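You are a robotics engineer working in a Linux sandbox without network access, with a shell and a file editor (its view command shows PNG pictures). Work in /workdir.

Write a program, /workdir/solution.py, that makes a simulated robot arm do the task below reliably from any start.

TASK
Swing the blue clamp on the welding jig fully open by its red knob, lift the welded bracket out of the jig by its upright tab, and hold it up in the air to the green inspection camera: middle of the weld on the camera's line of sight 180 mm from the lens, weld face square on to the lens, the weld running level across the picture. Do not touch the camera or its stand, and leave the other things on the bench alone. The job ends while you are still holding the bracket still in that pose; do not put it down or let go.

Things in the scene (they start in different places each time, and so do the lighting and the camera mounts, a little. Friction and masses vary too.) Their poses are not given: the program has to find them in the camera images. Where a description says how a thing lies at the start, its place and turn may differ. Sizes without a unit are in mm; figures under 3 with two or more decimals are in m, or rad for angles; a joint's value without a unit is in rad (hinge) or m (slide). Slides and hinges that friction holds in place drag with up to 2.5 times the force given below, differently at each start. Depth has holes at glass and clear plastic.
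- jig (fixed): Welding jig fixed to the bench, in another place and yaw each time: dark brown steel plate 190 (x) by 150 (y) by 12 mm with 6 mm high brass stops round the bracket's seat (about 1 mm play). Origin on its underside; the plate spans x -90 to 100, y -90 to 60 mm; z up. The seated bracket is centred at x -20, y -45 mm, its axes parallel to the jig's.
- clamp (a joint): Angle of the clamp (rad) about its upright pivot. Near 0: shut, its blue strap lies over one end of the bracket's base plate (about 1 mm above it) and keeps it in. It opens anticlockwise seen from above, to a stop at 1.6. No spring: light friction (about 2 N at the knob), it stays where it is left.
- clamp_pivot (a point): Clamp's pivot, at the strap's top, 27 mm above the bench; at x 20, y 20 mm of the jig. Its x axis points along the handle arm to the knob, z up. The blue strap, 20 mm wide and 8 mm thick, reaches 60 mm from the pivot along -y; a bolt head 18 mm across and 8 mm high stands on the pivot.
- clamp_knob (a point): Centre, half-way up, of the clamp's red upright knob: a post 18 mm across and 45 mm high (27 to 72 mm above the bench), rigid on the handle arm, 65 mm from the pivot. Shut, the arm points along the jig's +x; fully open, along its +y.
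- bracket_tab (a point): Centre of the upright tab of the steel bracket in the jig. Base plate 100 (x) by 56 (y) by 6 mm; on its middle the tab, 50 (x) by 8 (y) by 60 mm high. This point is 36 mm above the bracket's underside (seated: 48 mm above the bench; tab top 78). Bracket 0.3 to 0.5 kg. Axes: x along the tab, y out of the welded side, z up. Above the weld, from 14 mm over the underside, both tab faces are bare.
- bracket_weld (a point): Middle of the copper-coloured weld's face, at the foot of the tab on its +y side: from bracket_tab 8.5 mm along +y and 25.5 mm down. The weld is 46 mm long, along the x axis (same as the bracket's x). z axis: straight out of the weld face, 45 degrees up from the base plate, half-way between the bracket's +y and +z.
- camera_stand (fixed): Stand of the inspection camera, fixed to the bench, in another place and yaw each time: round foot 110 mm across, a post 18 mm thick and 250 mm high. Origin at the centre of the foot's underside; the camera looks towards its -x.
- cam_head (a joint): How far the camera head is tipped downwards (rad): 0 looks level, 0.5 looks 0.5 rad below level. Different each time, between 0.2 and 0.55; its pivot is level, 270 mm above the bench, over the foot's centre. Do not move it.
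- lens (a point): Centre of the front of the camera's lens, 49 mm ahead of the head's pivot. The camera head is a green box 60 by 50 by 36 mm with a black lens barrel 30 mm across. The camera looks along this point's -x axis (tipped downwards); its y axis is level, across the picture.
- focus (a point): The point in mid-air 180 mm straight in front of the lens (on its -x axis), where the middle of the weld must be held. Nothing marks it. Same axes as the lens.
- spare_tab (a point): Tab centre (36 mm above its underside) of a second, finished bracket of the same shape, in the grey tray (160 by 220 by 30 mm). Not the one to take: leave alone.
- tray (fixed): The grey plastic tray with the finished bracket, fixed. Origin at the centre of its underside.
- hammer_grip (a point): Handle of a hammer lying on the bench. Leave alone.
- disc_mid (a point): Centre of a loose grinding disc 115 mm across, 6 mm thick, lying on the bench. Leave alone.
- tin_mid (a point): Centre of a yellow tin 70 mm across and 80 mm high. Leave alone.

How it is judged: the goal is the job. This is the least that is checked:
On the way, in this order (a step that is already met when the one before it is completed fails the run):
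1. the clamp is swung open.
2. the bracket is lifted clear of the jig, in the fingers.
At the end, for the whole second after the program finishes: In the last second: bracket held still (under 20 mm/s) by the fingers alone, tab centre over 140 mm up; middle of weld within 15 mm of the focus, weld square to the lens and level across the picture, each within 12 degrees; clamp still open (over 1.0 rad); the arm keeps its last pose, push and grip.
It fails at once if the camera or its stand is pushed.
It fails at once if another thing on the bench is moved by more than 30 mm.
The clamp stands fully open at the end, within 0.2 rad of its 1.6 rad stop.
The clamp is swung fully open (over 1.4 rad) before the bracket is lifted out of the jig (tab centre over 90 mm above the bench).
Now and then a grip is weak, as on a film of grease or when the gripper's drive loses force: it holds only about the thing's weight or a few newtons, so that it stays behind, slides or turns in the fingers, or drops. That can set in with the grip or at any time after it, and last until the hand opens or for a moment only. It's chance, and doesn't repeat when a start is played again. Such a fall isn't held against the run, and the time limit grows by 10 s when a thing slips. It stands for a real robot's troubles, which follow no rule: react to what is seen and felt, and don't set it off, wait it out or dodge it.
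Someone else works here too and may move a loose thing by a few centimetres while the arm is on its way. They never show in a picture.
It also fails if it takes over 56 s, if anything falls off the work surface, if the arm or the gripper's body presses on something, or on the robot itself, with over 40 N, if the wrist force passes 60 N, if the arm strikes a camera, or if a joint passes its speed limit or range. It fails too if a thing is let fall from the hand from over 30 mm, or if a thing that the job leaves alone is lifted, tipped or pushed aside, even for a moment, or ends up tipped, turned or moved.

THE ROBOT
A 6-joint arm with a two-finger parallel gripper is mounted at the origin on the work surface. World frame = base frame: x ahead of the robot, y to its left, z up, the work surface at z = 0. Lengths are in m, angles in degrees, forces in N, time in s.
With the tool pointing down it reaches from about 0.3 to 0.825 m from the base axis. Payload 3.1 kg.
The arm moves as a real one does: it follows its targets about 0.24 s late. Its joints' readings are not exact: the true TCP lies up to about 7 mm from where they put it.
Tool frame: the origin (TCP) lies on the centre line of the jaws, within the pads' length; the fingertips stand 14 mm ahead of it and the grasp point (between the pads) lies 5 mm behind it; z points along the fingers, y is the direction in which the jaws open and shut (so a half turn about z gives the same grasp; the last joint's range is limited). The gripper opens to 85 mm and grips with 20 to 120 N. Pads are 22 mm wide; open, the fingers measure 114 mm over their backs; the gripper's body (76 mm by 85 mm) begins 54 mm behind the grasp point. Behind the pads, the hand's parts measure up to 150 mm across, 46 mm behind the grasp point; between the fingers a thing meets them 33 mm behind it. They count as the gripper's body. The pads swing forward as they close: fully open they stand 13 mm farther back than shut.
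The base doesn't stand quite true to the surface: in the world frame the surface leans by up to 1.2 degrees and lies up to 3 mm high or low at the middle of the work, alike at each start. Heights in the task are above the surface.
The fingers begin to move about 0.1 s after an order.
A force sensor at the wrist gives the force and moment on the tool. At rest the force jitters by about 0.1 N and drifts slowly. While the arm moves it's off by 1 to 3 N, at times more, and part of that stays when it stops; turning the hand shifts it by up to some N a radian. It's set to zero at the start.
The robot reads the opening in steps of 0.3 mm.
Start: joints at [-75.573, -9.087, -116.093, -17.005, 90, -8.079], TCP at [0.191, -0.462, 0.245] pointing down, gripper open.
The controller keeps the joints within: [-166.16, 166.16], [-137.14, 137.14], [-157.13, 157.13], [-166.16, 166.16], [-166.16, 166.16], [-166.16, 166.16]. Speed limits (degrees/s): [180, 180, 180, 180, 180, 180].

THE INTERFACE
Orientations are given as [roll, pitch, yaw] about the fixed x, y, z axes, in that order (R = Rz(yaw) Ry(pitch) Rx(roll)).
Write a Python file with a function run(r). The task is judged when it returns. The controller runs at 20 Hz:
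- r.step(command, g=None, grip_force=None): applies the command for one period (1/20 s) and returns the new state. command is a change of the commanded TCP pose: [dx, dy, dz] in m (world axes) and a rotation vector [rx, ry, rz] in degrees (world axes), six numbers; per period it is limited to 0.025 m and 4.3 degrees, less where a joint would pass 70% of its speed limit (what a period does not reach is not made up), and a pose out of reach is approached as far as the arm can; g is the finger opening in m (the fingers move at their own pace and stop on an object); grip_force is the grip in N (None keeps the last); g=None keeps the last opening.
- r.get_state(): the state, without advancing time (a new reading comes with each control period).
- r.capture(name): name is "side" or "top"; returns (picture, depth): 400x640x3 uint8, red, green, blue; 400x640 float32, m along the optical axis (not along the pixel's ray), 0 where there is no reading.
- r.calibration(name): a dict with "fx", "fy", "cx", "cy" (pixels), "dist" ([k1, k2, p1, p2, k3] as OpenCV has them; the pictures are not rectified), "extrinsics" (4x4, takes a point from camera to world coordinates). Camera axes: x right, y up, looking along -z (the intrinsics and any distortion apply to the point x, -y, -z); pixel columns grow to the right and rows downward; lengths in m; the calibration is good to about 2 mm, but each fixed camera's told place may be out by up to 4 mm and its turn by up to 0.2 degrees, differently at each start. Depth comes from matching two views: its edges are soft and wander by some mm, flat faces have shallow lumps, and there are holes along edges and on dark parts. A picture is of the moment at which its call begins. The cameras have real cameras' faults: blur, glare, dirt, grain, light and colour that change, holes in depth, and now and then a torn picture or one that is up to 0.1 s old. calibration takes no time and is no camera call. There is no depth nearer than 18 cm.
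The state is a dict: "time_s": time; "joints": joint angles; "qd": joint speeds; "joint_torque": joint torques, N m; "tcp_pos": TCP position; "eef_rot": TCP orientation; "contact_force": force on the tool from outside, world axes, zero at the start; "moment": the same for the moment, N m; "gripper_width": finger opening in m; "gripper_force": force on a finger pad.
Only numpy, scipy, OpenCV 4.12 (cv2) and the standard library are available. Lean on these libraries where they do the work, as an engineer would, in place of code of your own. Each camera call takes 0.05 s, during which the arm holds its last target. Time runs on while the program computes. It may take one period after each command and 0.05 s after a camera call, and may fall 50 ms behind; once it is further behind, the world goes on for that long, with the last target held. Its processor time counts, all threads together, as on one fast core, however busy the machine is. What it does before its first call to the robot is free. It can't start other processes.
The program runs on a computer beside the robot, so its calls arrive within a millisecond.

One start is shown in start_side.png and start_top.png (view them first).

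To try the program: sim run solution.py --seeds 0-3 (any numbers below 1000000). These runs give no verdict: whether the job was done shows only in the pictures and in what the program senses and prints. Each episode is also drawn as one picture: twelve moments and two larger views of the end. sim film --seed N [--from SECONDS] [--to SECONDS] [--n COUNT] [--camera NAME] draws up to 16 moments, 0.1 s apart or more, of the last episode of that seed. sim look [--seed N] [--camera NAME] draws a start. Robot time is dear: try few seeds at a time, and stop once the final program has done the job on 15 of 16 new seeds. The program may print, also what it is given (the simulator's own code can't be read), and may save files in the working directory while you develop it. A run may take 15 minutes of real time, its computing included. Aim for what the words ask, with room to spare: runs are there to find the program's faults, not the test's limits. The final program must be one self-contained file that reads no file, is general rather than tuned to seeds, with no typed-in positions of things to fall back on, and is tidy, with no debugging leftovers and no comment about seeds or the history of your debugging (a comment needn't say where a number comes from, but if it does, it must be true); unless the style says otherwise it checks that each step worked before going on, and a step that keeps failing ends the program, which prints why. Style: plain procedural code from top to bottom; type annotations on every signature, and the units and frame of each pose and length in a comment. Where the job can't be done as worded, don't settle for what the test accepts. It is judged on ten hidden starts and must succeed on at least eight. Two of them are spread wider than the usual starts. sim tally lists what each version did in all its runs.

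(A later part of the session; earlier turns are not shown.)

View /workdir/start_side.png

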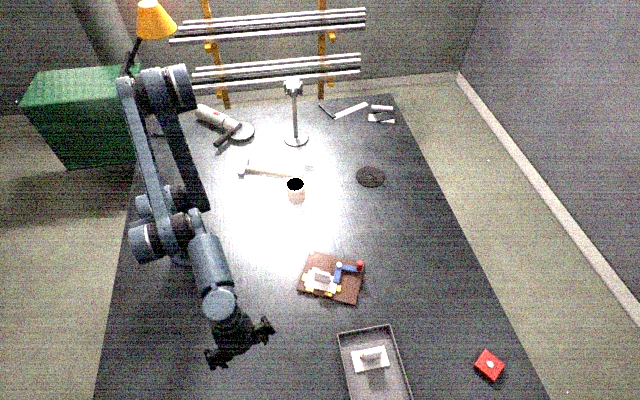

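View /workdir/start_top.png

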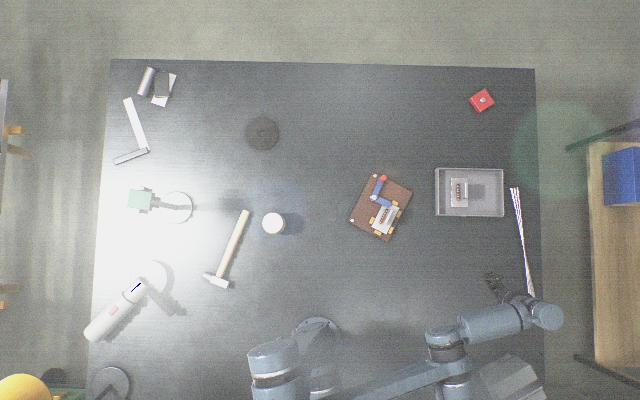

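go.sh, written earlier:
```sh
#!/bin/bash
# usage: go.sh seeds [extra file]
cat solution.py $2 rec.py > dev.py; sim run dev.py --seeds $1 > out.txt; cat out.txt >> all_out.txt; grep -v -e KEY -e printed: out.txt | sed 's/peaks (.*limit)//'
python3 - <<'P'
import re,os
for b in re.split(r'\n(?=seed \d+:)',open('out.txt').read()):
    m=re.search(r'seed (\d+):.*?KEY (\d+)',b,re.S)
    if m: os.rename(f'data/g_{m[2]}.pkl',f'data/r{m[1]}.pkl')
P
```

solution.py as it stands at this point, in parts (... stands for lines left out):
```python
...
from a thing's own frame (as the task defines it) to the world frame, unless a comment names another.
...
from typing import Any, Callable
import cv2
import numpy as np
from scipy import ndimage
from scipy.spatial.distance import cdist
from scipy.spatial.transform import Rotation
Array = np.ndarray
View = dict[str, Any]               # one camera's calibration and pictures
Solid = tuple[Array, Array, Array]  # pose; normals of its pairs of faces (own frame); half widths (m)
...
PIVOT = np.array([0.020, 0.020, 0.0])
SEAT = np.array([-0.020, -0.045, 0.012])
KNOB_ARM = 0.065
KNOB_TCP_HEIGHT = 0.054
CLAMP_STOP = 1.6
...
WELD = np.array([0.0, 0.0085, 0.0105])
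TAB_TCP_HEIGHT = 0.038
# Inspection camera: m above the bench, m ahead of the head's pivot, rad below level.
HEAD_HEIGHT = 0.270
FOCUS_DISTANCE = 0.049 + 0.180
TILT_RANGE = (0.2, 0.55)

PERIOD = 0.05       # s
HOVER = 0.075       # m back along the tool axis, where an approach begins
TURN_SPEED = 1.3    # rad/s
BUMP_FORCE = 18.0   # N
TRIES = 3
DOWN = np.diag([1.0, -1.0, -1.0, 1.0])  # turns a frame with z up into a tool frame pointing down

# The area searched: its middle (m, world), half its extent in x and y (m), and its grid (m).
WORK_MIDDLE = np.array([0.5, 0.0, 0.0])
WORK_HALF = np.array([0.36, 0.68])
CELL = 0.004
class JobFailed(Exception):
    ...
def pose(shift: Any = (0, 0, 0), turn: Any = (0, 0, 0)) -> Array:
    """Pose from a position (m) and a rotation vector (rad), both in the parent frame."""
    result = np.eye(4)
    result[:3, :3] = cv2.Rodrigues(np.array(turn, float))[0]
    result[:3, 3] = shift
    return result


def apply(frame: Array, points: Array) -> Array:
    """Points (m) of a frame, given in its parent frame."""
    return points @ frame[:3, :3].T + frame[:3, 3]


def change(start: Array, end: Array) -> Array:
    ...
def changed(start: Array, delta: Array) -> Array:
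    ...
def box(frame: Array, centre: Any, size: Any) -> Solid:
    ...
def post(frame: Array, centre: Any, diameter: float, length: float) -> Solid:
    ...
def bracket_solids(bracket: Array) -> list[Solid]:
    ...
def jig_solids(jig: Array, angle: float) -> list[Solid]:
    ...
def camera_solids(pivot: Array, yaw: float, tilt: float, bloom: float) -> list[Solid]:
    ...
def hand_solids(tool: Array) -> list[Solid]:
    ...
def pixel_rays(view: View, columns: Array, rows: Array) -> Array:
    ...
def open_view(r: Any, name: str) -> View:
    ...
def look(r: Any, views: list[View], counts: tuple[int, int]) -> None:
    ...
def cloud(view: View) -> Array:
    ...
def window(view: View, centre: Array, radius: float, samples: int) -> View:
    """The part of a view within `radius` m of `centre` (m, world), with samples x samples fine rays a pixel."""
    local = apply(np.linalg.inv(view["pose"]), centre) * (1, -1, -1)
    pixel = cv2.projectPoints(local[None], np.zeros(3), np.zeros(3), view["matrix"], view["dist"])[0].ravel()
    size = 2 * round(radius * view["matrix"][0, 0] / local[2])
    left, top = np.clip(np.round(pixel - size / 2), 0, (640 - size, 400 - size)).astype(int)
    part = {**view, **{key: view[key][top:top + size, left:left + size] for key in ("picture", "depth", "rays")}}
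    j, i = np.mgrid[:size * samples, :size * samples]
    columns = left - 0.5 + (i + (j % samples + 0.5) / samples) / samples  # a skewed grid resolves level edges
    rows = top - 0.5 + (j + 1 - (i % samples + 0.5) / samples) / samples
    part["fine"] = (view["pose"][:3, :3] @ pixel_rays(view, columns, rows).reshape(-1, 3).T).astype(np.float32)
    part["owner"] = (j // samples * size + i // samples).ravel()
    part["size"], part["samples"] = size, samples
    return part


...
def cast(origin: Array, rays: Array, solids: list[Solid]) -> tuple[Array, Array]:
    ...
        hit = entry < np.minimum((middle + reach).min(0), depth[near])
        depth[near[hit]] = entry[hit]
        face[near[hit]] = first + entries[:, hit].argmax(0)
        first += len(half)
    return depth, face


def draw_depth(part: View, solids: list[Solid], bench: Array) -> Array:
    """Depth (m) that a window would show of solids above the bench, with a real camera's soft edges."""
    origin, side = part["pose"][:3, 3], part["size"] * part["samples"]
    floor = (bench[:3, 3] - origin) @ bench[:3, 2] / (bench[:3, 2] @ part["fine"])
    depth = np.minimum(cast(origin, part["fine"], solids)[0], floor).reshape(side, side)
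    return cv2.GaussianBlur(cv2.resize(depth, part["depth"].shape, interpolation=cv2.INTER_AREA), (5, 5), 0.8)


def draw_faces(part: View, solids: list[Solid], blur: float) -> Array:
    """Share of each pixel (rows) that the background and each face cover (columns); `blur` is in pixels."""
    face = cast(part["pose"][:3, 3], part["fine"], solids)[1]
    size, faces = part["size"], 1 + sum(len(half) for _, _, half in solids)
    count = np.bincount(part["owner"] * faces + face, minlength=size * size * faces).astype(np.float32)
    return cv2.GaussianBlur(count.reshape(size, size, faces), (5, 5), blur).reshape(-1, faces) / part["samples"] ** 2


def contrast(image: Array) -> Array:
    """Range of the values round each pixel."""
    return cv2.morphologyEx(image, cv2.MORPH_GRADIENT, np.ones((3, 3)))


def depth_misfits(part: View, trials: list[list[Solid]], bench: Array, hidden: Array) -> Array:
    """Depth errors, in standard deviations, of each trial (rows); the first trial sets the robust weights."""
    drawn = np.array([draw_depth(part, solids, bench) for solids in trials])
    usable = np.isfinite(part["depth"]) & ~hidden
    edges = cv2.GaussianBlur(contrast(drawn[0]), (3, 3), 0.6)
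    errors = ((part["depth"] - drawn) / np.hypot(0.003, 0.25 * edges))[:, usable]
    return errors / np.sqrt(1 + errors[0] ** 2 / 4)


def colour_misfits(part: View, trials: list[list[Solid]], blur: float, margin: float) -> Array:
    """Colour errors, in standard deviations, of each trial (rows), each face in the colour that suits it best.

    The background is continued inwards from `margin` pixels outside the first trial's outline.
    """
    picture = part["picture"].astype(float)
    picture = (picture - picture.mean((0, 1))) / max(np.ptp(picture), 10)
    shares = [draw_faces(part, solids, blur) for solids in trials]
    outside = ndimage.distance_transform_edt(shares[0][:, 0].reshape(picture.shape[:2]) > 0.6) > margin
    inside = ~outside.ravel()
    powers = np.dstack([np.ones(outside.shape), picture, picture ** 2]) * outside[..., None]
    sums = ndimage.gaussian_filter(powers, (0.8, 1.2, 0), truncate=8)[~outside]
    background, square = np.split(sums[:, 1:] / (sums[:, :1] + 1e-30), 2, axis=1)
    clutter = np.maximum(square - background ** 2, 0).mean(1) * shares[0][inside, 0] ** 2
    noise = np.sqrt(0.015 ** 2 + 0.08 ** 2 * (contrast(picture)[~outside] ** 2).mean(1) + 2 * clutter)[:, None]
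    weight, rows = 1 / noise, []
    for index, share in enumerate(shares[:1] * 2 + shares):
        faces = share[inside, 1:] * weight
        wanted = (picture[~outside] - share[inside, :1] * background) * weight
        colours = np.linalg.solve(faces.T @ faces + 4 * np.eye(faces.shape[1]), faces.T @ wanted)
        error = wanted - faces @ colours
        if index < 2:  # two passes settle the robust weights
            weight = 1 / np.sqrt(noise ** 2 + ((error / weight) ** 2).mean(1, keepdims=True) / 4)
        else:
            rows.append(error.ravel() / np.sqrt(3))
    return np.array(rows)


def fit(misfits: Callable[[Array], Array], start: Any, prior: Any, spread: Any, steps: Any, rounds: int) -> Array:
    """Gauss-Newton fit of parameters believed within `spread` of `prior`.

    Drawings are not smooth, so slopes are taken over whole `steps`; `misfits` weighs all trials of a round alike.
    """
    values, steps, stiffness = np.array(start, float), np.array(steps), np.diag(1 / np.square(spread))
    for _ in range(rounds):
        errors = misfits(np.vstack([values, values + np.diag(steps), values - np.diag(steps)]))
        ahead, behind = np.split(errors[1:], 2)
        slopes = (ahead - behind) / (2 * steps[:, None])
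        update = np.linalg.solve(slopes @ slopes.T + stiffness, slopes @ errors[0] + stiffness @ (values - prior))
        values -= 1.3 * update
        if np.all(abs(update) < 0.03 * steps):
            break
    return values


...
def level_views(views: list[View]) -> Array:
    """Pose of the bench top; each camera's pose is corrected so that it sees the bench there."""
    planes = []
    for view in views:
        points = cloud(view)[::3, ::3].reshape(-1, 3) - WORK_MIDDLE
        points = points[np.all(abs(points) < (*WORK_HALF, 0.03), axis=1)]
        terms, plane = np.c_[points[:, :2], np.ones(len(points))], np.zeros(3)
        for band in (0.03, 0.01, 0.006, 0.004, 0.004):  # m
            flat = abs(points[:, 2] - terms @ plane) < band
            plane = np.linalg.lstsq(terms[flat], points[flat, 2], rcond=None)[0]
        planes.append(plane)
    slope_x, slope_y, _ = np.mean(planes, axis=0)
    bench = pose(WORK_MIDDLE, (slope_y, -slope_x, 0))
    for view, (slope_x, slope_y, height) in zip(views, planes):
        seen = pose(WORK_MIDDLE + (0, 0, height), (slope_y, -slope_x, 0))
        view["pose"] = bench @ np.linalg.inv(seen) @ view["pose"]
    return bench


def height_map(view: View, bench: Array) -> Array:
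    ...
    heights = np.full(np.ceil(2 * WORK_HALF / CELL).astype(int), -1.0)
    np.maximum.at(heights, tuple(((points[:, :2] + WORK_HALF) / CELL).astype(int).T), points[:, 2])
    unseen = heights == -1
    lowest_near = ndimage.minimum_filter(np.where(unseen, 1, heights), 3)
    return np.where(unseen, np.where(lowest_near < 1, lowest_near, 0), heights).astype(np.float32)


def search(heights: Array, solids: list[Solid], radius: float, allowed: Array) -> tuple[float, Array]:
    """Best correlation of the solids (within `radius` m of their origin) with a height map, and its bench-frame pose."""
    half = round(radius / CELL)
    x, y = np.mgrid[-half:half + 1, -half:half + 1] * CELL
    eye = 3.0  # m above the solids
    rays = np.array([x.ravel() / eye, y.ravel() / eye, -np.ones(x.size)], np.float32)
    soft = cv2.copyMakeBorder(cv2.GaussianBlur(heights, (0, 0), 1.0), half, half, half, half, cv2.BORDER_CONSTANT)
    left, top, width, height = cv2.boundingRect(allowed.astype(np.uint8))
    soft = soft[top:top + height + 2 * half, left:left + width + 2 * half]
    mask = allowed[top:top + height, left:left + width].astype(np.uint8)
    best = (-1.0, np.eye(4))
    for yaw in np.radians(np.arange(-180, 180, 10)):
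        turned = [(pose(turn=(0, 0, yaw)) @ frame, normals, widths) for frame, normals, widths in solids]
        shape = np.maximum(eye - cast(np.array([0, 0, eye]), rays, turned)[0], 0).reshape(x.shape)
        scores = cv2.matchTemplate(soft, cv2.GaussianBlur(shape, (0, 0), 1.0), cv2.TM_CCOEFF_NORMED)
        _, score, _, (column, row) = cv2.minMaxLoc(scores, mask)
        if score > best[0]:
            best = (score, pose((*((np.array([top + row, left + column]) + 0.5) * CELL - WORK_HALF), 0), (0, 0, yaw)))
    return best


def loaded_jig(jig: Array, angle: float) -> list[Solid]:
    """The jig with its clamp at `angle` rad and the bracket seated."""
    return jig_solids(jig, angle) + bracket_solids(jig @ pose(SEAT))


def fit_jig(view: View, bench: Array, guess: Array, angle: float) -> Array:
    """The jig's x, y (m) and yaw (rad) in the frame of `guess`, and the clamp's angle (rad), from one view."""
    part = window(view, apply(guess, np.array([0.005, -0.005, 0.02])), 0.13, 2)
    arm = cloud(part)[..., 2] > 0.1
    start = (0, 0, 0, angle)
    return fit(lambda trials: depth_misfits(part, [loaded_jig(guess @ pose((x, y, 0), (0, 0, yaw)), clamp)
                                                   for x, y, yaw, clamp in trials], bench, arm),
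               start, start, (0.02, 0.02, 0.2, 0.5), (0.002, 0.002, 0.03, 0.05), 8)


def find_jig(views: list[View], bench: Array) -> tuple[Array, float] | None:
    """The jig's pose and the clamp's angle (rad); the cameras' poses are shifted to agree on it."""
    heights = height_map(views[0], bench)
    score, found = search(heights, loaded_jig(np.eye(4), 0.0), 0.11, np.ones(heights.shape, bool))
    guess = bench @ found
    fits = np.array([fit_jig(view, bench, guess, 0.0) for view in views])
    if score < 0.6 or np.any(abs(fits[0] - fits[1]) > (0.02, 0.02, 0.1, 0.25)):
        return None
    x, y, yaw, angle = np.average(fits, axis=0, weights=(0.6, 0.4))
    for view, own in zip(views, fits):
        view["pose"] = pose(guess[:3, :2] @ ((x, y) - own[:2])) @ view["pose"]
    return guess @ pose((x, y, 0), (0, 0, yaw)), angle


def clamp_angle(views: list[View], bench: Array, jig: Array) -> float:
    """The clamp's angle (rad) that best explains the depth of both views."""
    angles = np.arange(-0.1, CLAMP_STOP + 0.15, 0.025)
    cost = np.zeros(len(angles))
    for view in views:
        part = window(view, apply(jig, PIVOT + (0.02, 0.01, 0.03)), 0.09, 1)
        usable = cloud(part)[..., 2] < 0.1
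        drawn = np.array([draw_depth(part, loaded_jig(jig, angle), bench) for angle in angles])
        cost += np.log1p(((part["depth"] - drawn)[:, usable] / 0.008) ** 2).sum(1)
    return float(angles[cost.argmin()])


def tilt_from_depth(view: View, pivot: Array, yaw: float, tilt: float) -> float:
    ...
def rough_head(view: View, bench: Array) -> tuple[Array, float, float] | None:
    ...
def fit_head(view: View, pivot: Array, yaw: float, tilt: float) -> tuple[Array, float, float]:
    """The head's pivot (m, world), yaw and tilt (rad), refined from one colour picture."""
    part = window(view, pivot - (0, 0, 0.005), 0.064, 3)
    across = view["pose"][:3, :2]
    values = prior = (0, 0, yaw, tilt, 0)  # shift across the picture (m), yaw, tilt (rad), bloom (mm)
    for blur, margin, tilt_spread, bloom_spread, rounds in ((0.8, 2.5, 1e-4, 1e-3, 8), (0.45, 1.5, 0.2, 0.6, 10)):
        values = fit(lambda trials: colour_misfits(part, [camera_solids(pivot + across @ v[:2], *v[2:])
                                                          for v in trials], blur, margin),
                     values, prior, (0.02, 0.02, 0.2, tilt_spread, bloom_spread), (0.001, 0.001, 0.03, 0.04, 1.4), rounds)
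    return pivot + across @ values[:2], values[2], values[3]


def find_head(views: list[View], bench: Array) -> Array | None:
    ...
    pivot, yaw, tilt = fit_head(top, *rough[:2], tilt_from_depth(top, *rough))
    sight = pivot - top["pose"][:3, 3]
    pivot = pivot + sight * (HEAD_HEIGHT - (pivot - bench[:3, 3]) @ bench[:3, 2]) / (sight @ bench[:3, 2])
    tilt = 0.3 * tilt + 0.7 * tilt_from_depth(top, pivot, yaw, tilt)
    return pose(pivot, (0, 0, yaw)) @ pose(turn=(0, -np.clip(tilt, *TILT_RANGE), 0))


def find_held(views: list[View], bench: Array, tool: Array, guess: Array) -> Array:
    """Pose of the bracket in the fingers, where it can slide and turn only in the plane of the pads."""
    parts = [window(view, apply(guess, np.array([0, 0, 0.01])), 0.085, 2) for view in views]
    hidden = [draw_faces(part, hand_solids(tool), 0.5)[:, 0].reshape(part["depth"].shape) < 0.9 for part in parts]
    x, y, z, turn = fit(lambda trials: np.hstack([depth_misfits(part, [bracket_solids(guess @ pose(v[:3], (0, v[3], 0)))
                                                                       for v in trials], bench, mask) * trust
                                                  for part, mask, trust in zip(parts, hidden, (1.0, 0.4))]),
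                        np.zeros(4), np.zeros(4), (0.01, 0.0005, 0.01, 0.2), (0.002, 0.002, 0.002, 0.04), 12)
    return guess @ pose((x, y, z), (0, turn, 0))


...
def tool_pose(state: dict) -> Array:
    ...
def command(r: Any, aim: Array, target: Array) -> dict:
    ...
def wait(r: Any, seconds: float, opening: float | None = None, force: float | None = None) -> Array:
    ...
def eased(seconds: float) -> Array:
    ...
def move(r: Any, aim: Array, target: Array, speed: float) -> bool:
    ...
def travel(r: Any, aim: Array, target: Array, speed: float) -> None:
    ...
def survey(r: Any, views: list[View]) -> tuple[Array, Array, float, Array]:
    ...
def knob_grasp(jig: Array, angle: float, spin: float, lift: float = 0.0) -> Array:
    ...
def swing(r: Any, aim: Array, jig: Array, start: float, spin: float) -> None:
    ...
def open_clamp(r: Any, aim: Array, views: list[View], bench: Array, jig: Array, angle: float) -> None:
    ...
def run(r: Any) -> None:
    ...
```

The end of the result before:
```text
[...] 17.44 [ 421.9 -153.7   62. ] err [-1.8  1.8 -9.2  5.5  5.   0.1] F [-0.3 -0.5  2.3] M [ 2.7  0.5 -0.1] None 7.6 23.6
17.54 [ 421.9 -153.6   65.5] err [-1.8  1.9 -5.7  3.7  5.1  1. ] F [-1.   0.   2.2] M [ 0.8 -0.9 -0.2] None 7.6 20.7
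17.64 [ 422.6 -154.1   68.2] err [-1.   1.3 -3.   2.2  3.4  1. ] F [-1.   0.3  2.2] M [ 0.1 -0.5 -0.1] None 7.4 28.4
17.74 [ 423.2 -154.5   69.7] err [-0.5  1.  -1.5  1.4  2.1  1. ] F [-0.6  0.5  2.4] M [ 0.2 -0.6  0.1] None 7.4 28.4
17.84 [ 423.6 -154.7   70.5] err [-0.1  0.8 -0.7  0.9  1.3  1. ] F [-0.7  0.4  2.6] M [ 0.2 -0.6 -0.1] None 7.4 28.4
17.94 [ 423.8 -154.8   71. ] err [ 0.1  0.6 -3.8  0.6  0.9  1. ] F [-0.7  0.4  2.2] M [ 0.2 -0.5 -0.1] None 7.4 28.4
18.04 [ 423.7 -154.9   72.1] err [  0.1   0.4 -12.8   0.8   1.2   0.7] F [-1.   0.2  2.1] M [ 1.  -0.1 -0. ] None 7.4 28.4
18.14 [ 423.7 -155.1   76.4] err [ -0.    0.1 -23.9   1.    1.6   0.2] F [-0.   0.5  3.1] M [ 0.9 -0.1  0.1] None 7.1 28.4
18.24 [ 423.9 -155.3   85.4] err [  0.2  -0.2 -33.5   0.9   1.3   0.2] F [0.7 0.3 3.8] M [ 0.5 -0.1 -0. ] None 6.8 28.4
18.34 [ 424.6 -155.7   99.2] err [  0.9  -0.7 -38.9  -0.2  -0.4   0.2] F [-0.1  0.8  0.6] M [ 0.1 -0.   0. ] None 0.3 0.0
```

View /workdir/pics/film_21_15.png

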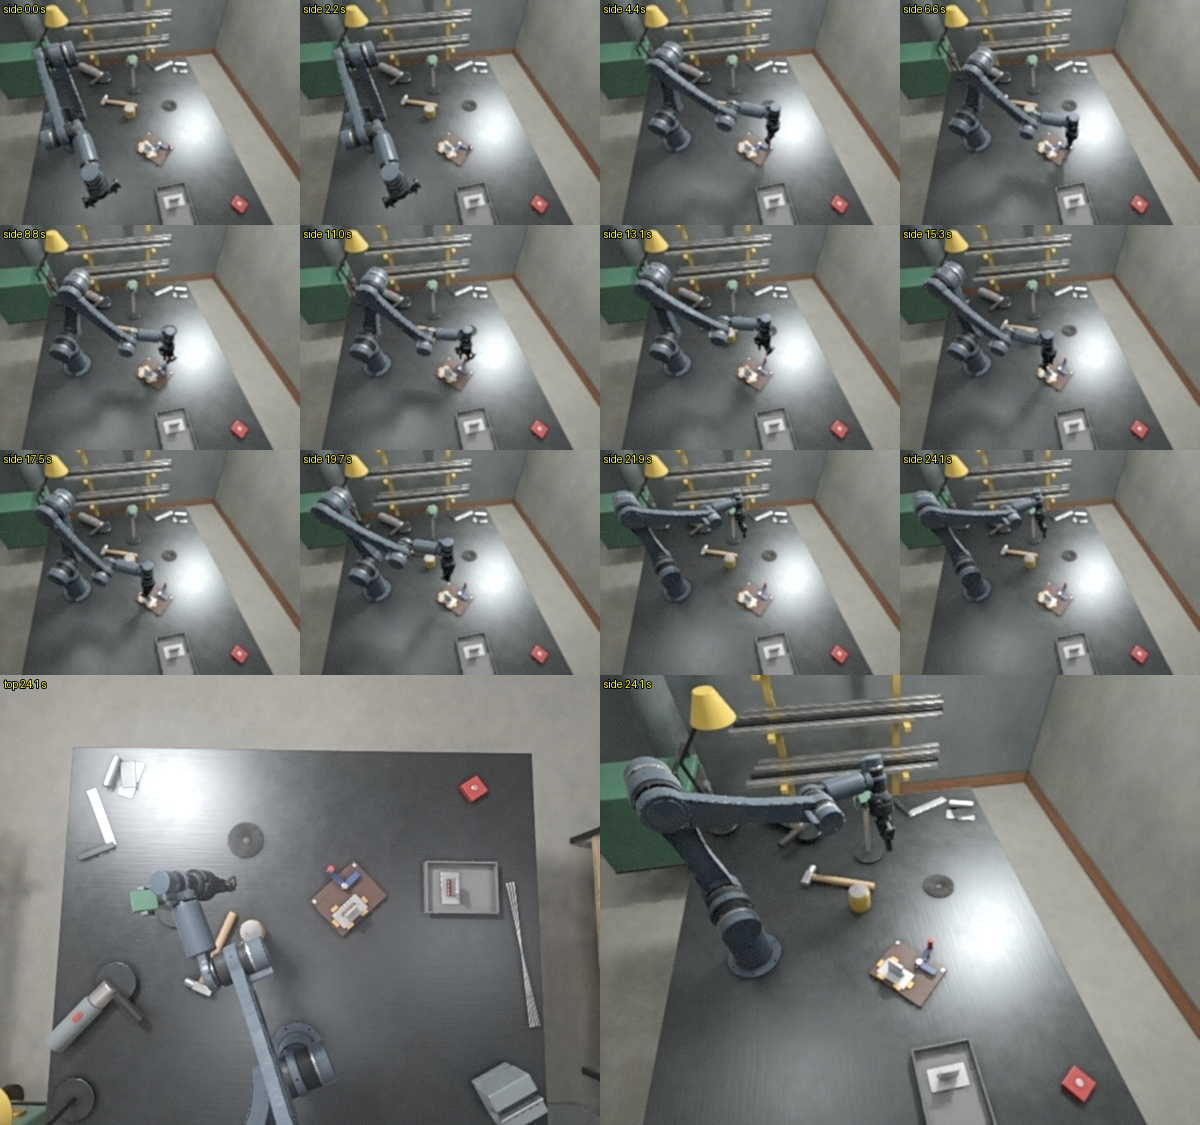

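```bash
cd /workdir; python3 - <<'E'
s=open('solution.py').read()
def rep(a,b):
    global s
    assert s.count(a)==1,a
    s=s.replace(a,b)
rep("TRIES = 3\n","""KNOB_GRIP = 30.0    # N
TAB_GRIP = 120.0    # N
TRIES = 4
START_TCP = (0.191, -0.462, 0.245)  # m, world: what the controller is commanded to at the start
""")
# search: whole map only
rep("radius: float, allowed: Array) -> tuple[float, Array]","radius: float) -> tuple[float, Array]")
a=s.index("    left, top, width, height = cv2.bound");b=s.index("    best = (-1.0");s=s[:a]+s[b:]
rep("minMaxLoc(scores, mask)","minMaxLoc(scores)");rep("[top + row, left + column]","[row, column]")
rep("blur: float, margin: float) -> Array:","blur: float, margin: float, hidden: Array) -> Array:")
rep("""    inside = ~outside.ravel()
    powers = np.dstack([np.ones(outside.shape), picture, picture ** 2]) * outside[..., None]
    sums = ndimage.gaussian_filter(powers, (0.8, 1.2, 0), truncate=8)[~outside]
""","""    used = ~outside & ~hidden
    inside = used.ravel()
    powers = np.dstack([np.ones(outside.shape), picture, picture ** 2]) * (outside & ~hidden)[..., None]
    sums = ndimage.gaussian_filter(powers, (0.8, 1.2, 0), truncate=8)[used]
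""")
s=s.replace("[~outside]","[used]")
rep("for v in trials], blur, margin),","for v in trials], blur, margin, hidden),")
rep("""    across = view["pose"][:3, :2]\n""","""    across, hidden = view["pose"][:3, :2], np.zeros(part["depth"].shape, bool)\n""")
rep("""    part = {**view, **{key: view[key][top:top + size, left:left + size] for key in ("picture", "depth", "rays")}}
""","""    part = {**view, **{key: view[key][top:top + size, left:left + size] for key in ("picture", "depth", "rays", "backdrop")}}
""")
a=s.index("def draw_depth");b=s.index("def draw_faces")
s=s[:a]+'''def draw_depth(part: View, solids: list[Solid]) -> Array:
    """Depth (m) that a window would show of solids before its backdrop, with a real camera's soft edges."""
    side = part["size"] * part["samples"]
    depth = np.minimum(cast(part["pose"][:3, 3], part["fine"], solids)[0], part["backdrop"].ravel()[part["owner"]])
    depth = cv2.resize(depth.reshape(side, side), part["depth"].shape, interpolation=cv2.INTER_AREA)
    return cv2.GaussianBlur(depth, (5, 5), 0.8)


'''+s[b:]
rep("trials: list[list[Solid]], bench: Array, hidden","trials: list[list[Solid]], hidden")
rep("draw_depth(part, solids, bench) for","draw_depth(part, solids) for")
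rep("loaded_jig(jig, angle), bench)","loaded_jig(jig, angle))")
rep("in trials], bench, arm)","in trials], arm)")
rep("def fit_jig(view: View, bench: Array,","def fit_jig(view: View,");rep("fit_jig(view, bench, guess","fit_jig(view, guess")
rep("def clamp_angle(views: list[View], bench: Array,","def clamp_angle(views: list[View],")
rep('''sees the bench there."""''','''sees the bench there.

    The bare bench's depth (m) becomes each view's "backdrop".
    """''')
rep("""@ view["pose"]
    return bench""","""@ view["pose"]
        above = np.linalg.inv(bench) @ view["pose"]
        view["backdrop"] = above[2, 3] / np.maximum(-view["rays"] @ above[2, :3], 0.1)
    return bench""")
s=s[:s.index("def find_held")]+'''def find_held(view: View, tool: Array, guess: Array) -> tuple[Array, float]:
    """Pose of the bracket in the fingers, where it can turn only between the pads, and its agreement (0 to 1)."""
    part = window(view, apply(guess, np.array([0, 0, 0.005])), 0.085, 2)
    hidden = draw_faces(part, hand_solids(tool), 0.5)[:, 0].reshape(part["depth"].shape) < 0.9
    zero, spread, steps = np.zeros(4), (0.01, 0.002, 0.01, 0.2), np.array([0.002, 0.002, 0.002, 0.04])

    def placed(values: Array) -> Array:
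        """Pose for a shift (m) and a turn about y (rad) in the frame of the guess."""
        return guess @ pose(values[:3], (0, values[3], 0))

    def by_depth(trials: Array) -> Array:
        return depth_misfits(part, [bracket_solids(placed(values)) for values in trials], hidden)

    def by_both(trials: Array) -> Array:
        colour = colour_misfits(part, [bracket_solids(placed(values)) for values in trials], 0.55, 2.0, hidden)
        return np.hstack([by_depth(trials), colour])

    best, best_match = zero, -1.0
    for slide, turn in ((0, 0), (0.02, 0), (0.01, 0.3), (0.01, -0.3)):  # m out of the fingers, rad
        values = fit(by_depth, (-TAB_TCP_HEIGHT * turn, 0, -slide, turn), zero, spread, steps, 10)
        match = agreement(part, bracket_solids(placed(values)), hidden)
        if match > best_match:
            best, best_match = values, match
        if match > 0.9:
            break
    return placed(fit(by_both, best, zero, spread, steps / 2, 6)), best_match


def remember_scene(views: list[View], jig: Array) -> None:
    """Make the scene as now seen, but with the jig empty and its clamp open, each view's backdrop."""
    for view in views:
        rays = (view["pose"][:3, :3] @ view["rays"].reshape(-1, 3).T).astype(np.float32)
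        origin, shape = view["pose"][:3, 3], view["depth"].shape
        on_jig = cast(origin, rays, [box(jig, (5, -15, 42), (205, 165, 84))])[1].reshape(shape) > 0
        empty = np.minimum(cast(origin, rays, jig_solids(jig, CLAMP_STOP))[0].reshape(shape), view["backdrop"])
        low = abs(cloud(view)[..., 2]) < 0.12
        view["backdrop"] = np.where(low & ~on_jig, view["depth"], empty)


def behind_arm(part: View, height: float) -> Array:
    """Pixels on or beside anything over `height` (m, world)."""
    return ndimage.binary_dilation(cloud(part)[..., 2] > height, iterations=3)


def is_seated(views: list[View], jig: Array) -> bool:
    """Whether a camera sees the bracket's tab standing over the seat."""
    seat = jig @ pose(SEAT)
    for view in views:
        x, y, z = apply(np.linalg.inv(seat), cloud(window(view, seat[:3, 3], 0.1, 1))).reshape(-1, 3).T
        tab = (abs(x) < 0.06) & (abs(y) < 0.04) & (z > 0.04) & (z < 0.07)
        if tab.sum() > 30 and np.hypot(np.median(x[tab]), np.median(y[tab])) < 0.007:
            return True
    return False


def weld_evidence(parts: list[View], bracket: Array) -> float:
    """Above zero if the pixels where this pose puts the weld are copper-coloured, below if they are like the steel."""
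    evidence = 0.0
    for part in parts:
        shares = draw_faces(part, bracket_solids(bracket), 0.5) * ~behind_arm(part, 0.17).reshape(-1, 1)
        red, _, blue = part["picture"].reshape(-1, 3).T
        warmth = (red - blue) / (red + blue + 20)
        steel = shares[:, 1:7].sum(1) > 0.9
        if steel.any():
            evidence += shares[:, 7:].sum(1) * (blue < 235) @ (warmth - np.median(warmth[steel]) - 0.04)
    return evidence


def find_loose(views: list[View], near: Array) -> Array | None:
    """Pose of the bracket where it has come to rest, below or beside `near` (m, world)."""
    top = views[0]
    points = cloud(top)
    fresh = (top["backdrop"] - top["depth"] > 0.018) & ~behind_arm(top, 0.17)
    labels, count = ndimage.label(fresh & (np.linalg.norm(points[..., :2] - near[:2], axis=-1) < 0.15))
    sizes = np.bincount(labels.ravel())[1:]
    # Ways of lying: turn (rad), and the middle (m, bracket frame) of what then stands out above the bench.
    lies = (((0, 0, 0), (0, 0, 0.048)), ((1.95, 0, 0), (0, 0.015, 0.01)), ((0, 1.95, 0), (-0.03, 0, 0.025)))
    zero, steps, found = np.zeros(6), (0.002, 0.002, 0.002, 0.05, 0.05, 0.05), []
    for index in [i for i in np.argsort(-sizes)[:3] if sizes[i] > 20]:
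        middle = points[labels == index + 1].mean(0)
        parts = [window(view, middle - (0, 0, 0.015), 0.085, 2) for view in views]
        masks = [behind_arm(part, 0.17) for part in parts]

        def cost(solids: list[Solid]) -> float:
            return sum(np.nansum(np.log1p(((part["depth"] - draw_depth(part, solids))[~mask] / 0.006) ** 2))
                       for part, mask in zip(parts, masks))

        starts = [pose(middle, (0, 0, yaw)) @ pose(turn=turn) @ pose(-np.array(centre))
                  for turn, centre in lies for yaw in np.arange(0, 2 * np.pi if any(turn) else np.pi, np.pi / 8)]
        for start in sorted(starts, key=lambda start: cost(bracket_solids(start)))[:4]:
            values = fit(lambda trials: np.hstack([
                depth_misfits(part, [bracket_solids(changed(start, values)) for values in trials], mask)
                for part, mask in zip(parts, masks)]), zero, zero, (0.03, 0.03, 0.03, 0.5, 0.5, 0.5), steps, 14)
            bracket = changed(start, values)
            if agreement(parts[0], bracket_solids(bracket), masks[0]) > 0.75:
                found.append((cost(bracket_solids(bracket)) / cost([]), bracket, parts))
    if not found:
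        return None
    _, bracket, parts = min(found, key=lambda item: item[0])
    return max(bracket, bracket @ pose(turn=(0, 0, np.pi)), key=lambda option: weld_evidence(parts, option))


# ---------------------------------------------------------------- moving

def tool_pose(state: dict) -> Array:
    """The TCP's pose as the joints report it."""
    return pose(state["tcp_pos"], Rotation.from_euler("xyz", state["eef_rot"], degrees=True).as_rotvec())


def command(r: Any, aim: Array, target: Array, opening: float | None = None, grip: float | None = None) -> dict:
    """Spend one period shifting the commanded TCP pose `aim` (updated in place) to `target`; opening in m, grip in N."""
    delta = change(aim, target)
    aim[:] = target
    return r.step(np.r_[delta[:3], np.degrees(delta[3:])], g=opening, grip_force=grip)


def wait(r: Any, seconds: float, opening: float | None = None, grip: float | None = None) -> Array:
    """Hold still, ordering a finger opening (m) and grip (N) if given; returns the final wrist force (N, world)."""
    states = [r.step(np.zeros(6), g=opening, grip_force=grip) for _ in range(round(seconds / PERIOD))]
    return np.mean([state["contact_force"] for state in states[-3:]], axis=0)


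def eased(seconds: float) -> Array:
    """Fractions of a smooth move, one a period, whose peak speed would cover it in `seconds`."""
    return (1 - np.cos(np.linspace(0, np.pi, int(max(seconds, 0.15) * np.pi / 2 / PERIOD) + 2)[1:])) / 2


def give_way(force: Array) -> Array:
    """One period's shift (m) that yields to a force (N), in the same axes."""
    return np.clip(0.0001 * (force - np.clip(force, -3, 3)), -0.0004, 0.0004)


def is_empty(state: dict) -> bool:
    """Whether the fingers have shut on nothing."""
    return state["gripper_width"] < 0.003


def is_firm(state: dict) -> bool:
    """Whether the pads press on the tab with about the force ordered."""
    return not is_empty(state) and state["gripper_width"] < 0.011 and state["gripper_force"] > 0.7 * TAB_GRIP


def move(r: Any, aim: Array, target: Array, speed: float) -> bool:
    """Move the TCP straight to `target` at up to `speed` m/s.

    Returns False if it stops early: because the fingers lost their load, or, backing off, because it met something.
    """
    start, delta = aim.copy(), change(aim, target)
    state = r.get_state()
    rest, trail = state["contact_force"], [tool_pose(state)] * 3
    fractions = eased(max(np.linalg.norm(delta[:3]) / speed, np.linalg.norm(delta[3:]) / TURN_SPEED))
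    for fraction in np.r_[fractions, np.ones(6)]:
        state = command(r, aim, changed(start, delta * fraction))
        if is_empty(state):
            return False
        if min(np.linalg.norm(state["contact_force"] - rest), np.linalg.norm(state["contact_force"])) > BUMP_FORCE:
            for _ in range(10):
                back = change(aim, trail[-3])
                command(r, aim, changed(aim, back / max(1, np.linalg.norm(back[:3]) / 0.02, np.linalg.norm(back[3:]) / 0.06)))
            return False
        trail.append(tool_pose(state))
    if np.linalg.norm(state["tcp_pos"] - target[:3, 3]) > 0.025:
        raise JobFailed("the arm cannot reach its target")
    return True


def travel(r: Any, aim: Array, target: Array, speed: float) -> None:
    """Move the empty hand through free space at up to `speed` m/s."""
    if not move(r, aim, target, speed):
        raise JobFailed("the hand met something on its way")


def home_in(r: Any, aim: Array, target: Array) -> None:
    """Take up the play in the joints, until they report the TCP at the position of `target`."""
    for _ in range(25):
        error = target[:3, 3] - r.get_state()["tcp_pos"]
        if np.linalg.norm(error) < 0.0012:
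            break
        command(r, aim, pose(np.clip(0.1 * error, -0.0006, 0.0006)) @ aim)
    wait(r, 0.2)


# ---------------------------------------------------------------- the job

def survey(r: Any, views: list[View]) -> tuple[Array, float, Array]:
    """The jig's pose, the clamp's angle (rad) and the pose of the inspection camera's head."""
    for _ in range(TRIES):
        look(r, views, (24, 14))
        bench = level_views(views)
        jig = find_jig(views, bench)
        head = find_head(views, bench)
        if jig is not None and head is not None:
            return *jig, head
    raise JobFailed(f"the {'jig' if jig is None else 'inspection camera'} was not found in the pictures")


def knob_grasp(jig: Array, angle: float, spin: float, lift: float = 0.0) -> Array:
    """TCP pose at the knob, `lift` m higher, jaws along its path; the clamp's `angle` and the hand's `spin` in rad."""
    return jig @ pose(PIVOT, (0, 0, angle)) @ pose((KNOB_ARM, 0, KNOB_TCP_HEIGHT + lift), (0, 0, spin)) @ DOWN


def swing(r: Any, aim: Array, jig: Array, start: float, spin: float, rest: Array) -> None:
    """Lead the gripped knob from `start` (rad) along its arc, the last part slowly, until the stop is felt.

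    The hand yields to forces across the arc. `rest` is the wrist force of the free hand (N, world).
    """
    slow_from = max(start, CLAMP_STOP - 0.13)
    quick = start + (slow_from - start) * eased((slow_from - start) / 0.9)
    offset, drags = np.zeros(3), []  # m, tool frame; N against the swing
    for angle in np.r_[quick, np.arange(slow_from, CLAMP_STOP + 0.2, 0.006)]:
        state = command(r, aim, knob_grasp(jig, angle, spin) @ pose(offset))
        force = (state["contact_force"] - rest) @ tool_pose(state)[:3, :3]  # N, tool frame
        offset += give_way(force) * (1, 0, 1)
        drags.append(force[1] * np.cos(spin))
        if drags[-1] > (max(np.median(drags) + 5, 8) if angle > slow_from else BUMP_FORCE):
            command(r, aim, knob_grasp(jig, angle - 0.035, spin) @ pose(offset), 0.03)
            return


def open_clamp(r: Any, aim: Array, views: list[View], jig: Array, angle: float) -> None:
    """Swing the clamp by its knob from `angle` (rad) to its stop, and see that it stands there."""
    bearing, yaw = np.arctan2(jig[1, 3], jig[0, 3]), np.arctan2(jig[1, 0], jig[0, 0])
    spin = 0.0 if np.cos(yaw + CLAMP_STOP / 2 - bearing) > 0 else np.pi  # keeps the last joint in its range
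    for _ in range(TRIES):
        wait(r, PERIOD, 0.05, KNOB_GRIP)
        travel(r, aim, knob_grasp(jig, angle, spin, HOVER), 0.45)
        if move(r, aim, knob_grasp(jig, angle, spin), 0.1):
            rest = wait(r, 0.1)
            wait(r, 0.45, 0.01)
            swing(r, aim, jig, angle, spin, rest)
            wait(r, 0.35, 0.05)
        travel(r, aim, pose((0, 0, 0.09)) @ aim, 0.25)
        look(r, views, (2, 2))
        angle = clamp_angle(views, jig)
        print(f"Clamp seen at {angle:.2f} rad.")
        if angle > CLAMP_STOP - 0.11:
            return
    raise JobFailed("the clamp does not swing fully open")


def grip_tab(r: Any, aim: Array, bracket: Array) -> bool:
    """Close on the tab of the bracket at this pose, letting the tab centre the hand; True if the grip is firm."""
    wait(r, PERIOD, 0.04, 20)
    travel(r, aim, bracket @ pose((0, 0, HOVER)) @ TAB_GRASP, 0.35)
    if not move(r, aim, bracket @ TAB_GRASP, 0.1):
        return False
    rest = wait(r, 0.15)
    orders = [(opening, 20) for opening in np.linspace(0.02, 0.004, 11)] + [(0, 20)] * 4 + [(0, TAB_GRIP)] * 6
    for opening, grip in orders:
        command(r, aim, pose(give_way(r.get_state()["contact_force"] - rest)) @ aim, opening, grip)
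    return is_firm(r.get_state())


def lift(r: Any, aim: Array) -> bool:
    """Raise the gripped bracket, slowly past the jig's stops; True if it came along in a firm grip."""
    for rise, speed in ((0.015, 0.06), (max(CARRY_HEIGHT - aim[2, 3] - 0.015, 0.02), 0.25)):  # m, m/s
        if not (move(r, aim, pose((0, 0, rise)) @ aim, speed) and is_firm(r.get_state())):
            return False
    return True


def present(r: Any, aim: Array, view: View, head: Array) -> bool:
    """Carry the weld to the focus and correct it by sight; True once it is seen there in a firm grip."""
    goal = head @ pose((-FOCUS_DISTANCE, 0, 0), (0, 0, -np.pi / 2)) @ pose(turn=(-np.pi / 4, 0, 0)) @ pose(-WELD)
    grasp = TAB_GRASP  # the reported TCP in the frame of the bracket as seen
    for attempt in range(TRIES + 1):
        if not move(r, aim, goal @ grasp, 0.06 if attempt else 0.35):
            return False
        home_in(r, aim, goal @ grasp)
        look(r, [view], (5,))
        if not is_firm(r.get_state()):
            return False
        tool = tool_pose(r.get_state())
        held, match = find_held(view, tool, tool @ np.linalg.inv(grasp))
        if match < 0.6:
            continue
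        distance = np.linalg.norm(apply(held, WELD) - apply(goal, WELD))
        turn = np.linalg.norm(change(held, goal)[3:])
        print(f"Weld seen {1000 * distance:.1f} mm and {np.degrees(turn):.1f} degrees from the inspection pose.")
        if distance < 0.003 + 0.001 * attempt and turn < np.radians(4):
            wait(r, PERIOD)
            return is_firm(r.get_state())
        grasp = np.linalg.inv(held) @ tool
    raise JobFailed("the bracket cannot be seen to settle in the inspection pose")


def put_back(r: Any, aim: Array, taken: Array) -> None:
    """Lower a badly held bracket towards the TCP pose `taken` at which it was gripped, until it touches down."""
    over = pose((0, 0, max(aim[2, 3] - taken[2, 3], 0))) @ taken
    low = pose((0, 0, min(over[2, 3] - taken[2, 3], 0.04))) @ taken
    for target, speed in ((over, 0.25), (low, 0.15)):
        if np.linalg.norm(target[:3, 3] - aim[:3, 3]) > 0.005 and not move(r, aim, target, speed):
            return
    rest = r.get_state()["contact_force"]
    while aim[2, 3] > taken[2, 3]:
        state = command(r, aim, pose((0, 0, -0.0012)) @ aim)
        if is_empty(state) or state["contact_force"][2] - rest[2] > 7:
            command(r, aim, pose((0, 0, 0.005)) @ aim)
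            break
    wait(r, 0.25)


def find_again(r: Any, aim: Array, views: list[View], jig: Array) -> Array:
    """Open the hand, take the arm out of the cameras' way and return the pose of the bracket below."""
    near = r.get_state()["tcp_pos"]
    wait(r, 0.4, 0.04, 20)
    if aim[2, 3] < CARRY_HEIGHT - 0.03:
        travel(r, aim, aim @ pose((0, 0, -HOVER)), 0.25)
    bearing = np.arctan2(near[1], near[0]) - 0.4
    travel(r, aim, pose(turn=(0, 0, bearing)) @ pose((np.hypot(*near[:2]), 0, 0.25)) @ DOWN, 0.45)
    for _ in range(TRIES):
        look(r, views, (5, 4))
        bracket = find_loose(views, near)
        if bracket is None:
            continue
        off_seat = change(bracket, jig @ pose(SEAT))
        if np.linalg.norm(off_seat[:3]) < 0.004 and np.linalg.norm(off_seat[3:]) < 0.07:
            return jig @ pose(SEAT)
        if bracket[2, 2] < np.cos(np.radians(45)):
            raise JobFailed("the bracket has fallen over, and its tab cannot be gripped")
        if bracket[:2, 0] @ bracket[:2, 3] < -0.87 * np.linalg.norm(bracket[:2, 3]):
            raise JobFailed("the bracket has turned round farther than the wrist can follow")
        return bracket
    raise JobFailed("the bracket cannot be found again")


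def run(r: Any) -> None:
    """Do the job, or print why it could not be done."""
    views = [open_view(r, "top"), open_view(r, "side")]
    aim = pose(START_TCP, (0, 0, np.radians(r.get_state()["eef_rot"][2]))) @ DOWN  # commanded TCP pose
    try:
        jig, angle, head = survey(r, views)
        scene = [dict(view) for view in views]
        remember_scene(scene, jig)
        open_clamp(r, aim, views, jig, angle)
        bracket = jig @ pose(SEAT) if is_seated(views, jig) else find_again(r, aim, scene, jig)
        for _ in range(TRIES):
            if grip_tab(r, aim, bracket):
                taken = aim.copy()
                if lift(r, aim) and present(r, aim, scene[0], head):
                    print("The weld is held before the lens.")
                    return
                if not is_empty(r.get_state()):
                    put_back(r, aim, taken)
            print("The grip on the bracket did not hold; taking it anew.")
            bracket = find_again(r, aim, scene, jig)
        raise JobFailed("the bracket cannot be held firmly")
    except JobFailed as reason:
        print(f"Stopped: {reason}.")
'''
rep("def fit(misfits",'''def agreement(part: View, solids: list[Solid], hidden: Array) -> float:
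    """Share (0 to 1) of the solids' visible inner pixels whose depth is within 8 mm of the drawing's."""
    covered = draw_faces(part, solids, 0.8)[:, 0].reshape(hidden.shape) < 0.02
    drawn = draw_depth(part, solids)
    errors = abs(part["depth"] - drawn)[covered & ~hidden & np.isfinite(part["depth"]) & (contrast(drawn) < 0.03)]
    return float(np.mean(errors < 0.008)) if len(errors) > 20 else 0.0


def fit(misfits''')
rep("def apply(",'''TAB_GRASP = pose((0, 0, TAB_TCP_HEIGHT)) @ DOWN  # the TCP's pose in the bracket frame


def apply(''')
rep("HOVER = 0.075 ","HOVER = 0.065 ")
rep("TURN_SPEED =","CARRY_HEIGHT = 0.17  # m, world z of the TCP: the bracket clears the things on the bench\nTURN_SPEED =")
open('solution.py','w').write(s)
E
cat > dbg.py <<'E'

_fh=find_held;_fl=find_loose
def find_held(v,t,g):
    h,m=_fh(v,t,g);print('  inhand',change(np.eye(4),TAB_GRASP@np.linalg.inv(t)@h)[[0,1,2,4]].round(4)*1e3,round(m,2));return h,m
def find_loose(v,n):
    b=_fl(v,n);print('  loose',n,None if b is None else (b[:3,3],Rotation.from_matrix(b[:3,:3]).as_euler('xyz',degrees=True)));return b
E
./go.sh 14-16 dbg.py | grep -v drawn;./go.sh 20-22 dbg.py | grep -v drawn
```

```text
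seed 14: stopped at 1.90 s: the program stopped with an error, or used up its computing time (1.9 s)
  : {'wrist_N': 0.06, 'joint_speed': 0.0}
    Traceback (most recent call last):
      File "/workdir/dev.py", line 814, in run
        try: _run(R())
             ~~~~^^^^^
      File "/workdir/dev.py", line 776, in run
        jig, angle, head = survey(r, views)
                           ~~~~~~^^^^^^^^^^
      File "/workdir/dev.py", line 634, in survey
        jig = find_jig(views, bench)
      File "/workdir/dev.py", line 358, in find_jig
        score, found = search(heights, loaded_jig(np.eye(4), 0.0), 0.11, np.ones(heights.shape, bool))
                       ~~~~~~^^^^^^^^^^^^^^^^^^^^^^^^^^^^^^^^^^^^^^^^^^^^^^^^^^^^^^^^^^^^^^^^^^^^^^^^^
    TypeError: search() takes 3 positional arguments but 4 were given
seed 15: stopped at 1.96 s: the program stopped with an error, or used up its computing time (1.96 s, 0.06 s of it while the program computed)
  : {'wrist_N': 0.06, 'joint_speed': 0.0}
    Traceback (most recent call last):
      File "/workdir/dev.py", line 814, in run
        try: _run(R())
             ~~~~^^^^^
      File "/workdir/dev.py", line 776, in run
        jig, angle, head = survey(r, views)
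                           ~~~~~~^^^^^^^^^^
      File "/workdir/dev.py", line 634, in survey
        jig = find_jig(views, bench)
      File "/workdir/dev.py", line 358, in find_jig
        score, found = search(heights, loaded_jig(np.eye(4), 0.0), 0.11, np.ones(heights.shape, bool))
                       ~~~~~~^^^^^^^^^^^^^^^^^^^^^^^^^^^^^^^^^^^^^^^^^^^^^^^^^^^^^^^^^^^^^^^^^^^^^^^^^
    TypeError: search() takes 3 positional arguments but 4 were given
seed 16: stopped at 1.90 s: the program stopped with an error, or used up its computing time (1.9 s)
  : {'wrist_N': 0.06, 'joint_speed': 0.0}
    Traceback (most recent call last):
      File "/workdir/dev.py", line 814, in run
        try: _run(R())
             ~~~~^^^^^
      File "/workdir/dev.py", line 776, in run
        jig, angle, head = survey(r, views)
                           ~~~~~~^^^^^^^^^^
      File "/workdir/dev.py", line 634, in survey
        jig = find_jig(views, bench)
      File "/workdir/dev.py", line 358, in find_jig
        score, found = search(heights, loaded_jig(np.eye(4), 0.0), 0.11, np.ones(heights.shape, bool))
                       ~~~~~~^^^^^^^^^^^^^^^^^^^^^^^^^^^^^^^^^^^^^^^^^^^^^^^^^^^^^^^^^^^^^^^^^^^^^^^^^
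    TypeError: search() takes 3 positional arguments but 4 were given
3 run
seed 20: stopped at 1.95 s: the program stopped with an error, or used up its computing time (1.95 s, 0.05 s of it while the program computed)
  : {'wrist_N': 0.06, 'joint_speed': 0.0}
    Traceback (most recent call last):
      File "/workdir/dev.py", line 814, in run
        try: _run(R())
             ~~~~^^^^^
      File "/workdir/dev.py", line 776, in run
        jig, angle, head = survey(r, views)
                           ~~~~~~^^^^^^^^^^
      File "/workdir/dev.py", line 634, in survey
        jig = find_jig(views, bench)
      File "/workdir/dev.py", line 358, in find_jig
        score, found = search(heights, loaded_jig(np.eye(4), 0.0), 0.11, np.ones(heights.shape, bool))
                       ~~~~~~^^^^^^^^^^^^^^^^^^^^^^^^^^^^^^^^^^^^^^^^^^^^^^^^^^^^^^^^^^^^^^^^^^^^^^^^^
    TypeError: search() takes 3 positional arguments but 4 were given
seed 21: stopped at 1.95 s: the program stopped with an error, or used up its computing time (1.95 s, 0.05 s of it while the program computed)
  : {'wrist_N': 0.06, 'joint_speed': 0.0}
    Traceback (most recent call last):
      File "/workdir/dev.py", line 814, in run
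        try: _run(R())
             ~~~~^^^^^
      File "/workdir/dev.py", line 776, in run
        jig, angle, head = survey(r, views)
                           ~~~~~~^^^^^^^^^^
      File "/workdir/dev.py", line 634, in survey
        jig = find_jig(views, bench)
      File "/workdir/dev.py", line 358, in find_jig
        score, found = search(heights, loaded_jig(np.eye(4), 0.0), 0.11, np.ones(heights.shape, bool))
                       ~~~~~~^^^^^^^^^^^^^^^^^^^^^^^^^^^^^^^^^^^^^^^^^^^^^^^^^^^^^^^^^^^^^^^^^^^^^^^^^
    TypeError: search() takes 3 positional arguments but 4 were given
seed 22: stopped at 1.95 s: the program stopped with an error, or used up its computing time (1.95 s, 0.05 s of it while the program computed)
  : {'wrist_N': 0.06, 'joint_speed': 0.0}
    Traceback (most recent call last):
      File "/workdir/dev.py", line 814, in run
        try: _run(R())
             ~~~~^^^^^
      File "/workdir/dev.py", line 776, in run
        jig, angle, head = survey(r, views)
                           ~~~~~~^^^^^^^^^^
      File "/workdir/dev.py", line 634, in survey
        jig = find_jig(views, bench)
      File "/workdir/dev.py", line 358, in find_jig
        score, found = search(heights, loaded_jig(np.eye(4), 0.0), 0.11, np.ones(heights.shape, bool))
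                       ~~~~~~^^^^^^^^^^^^^^^^^^^^^^^^^^^^^^^^^^^^^^^^^^^^^^^^^^^^^^^^^^^^^^^^^^^^^^^^^
    TypeError: search() takes 3 positional arguments but 4 were given
3 run
```

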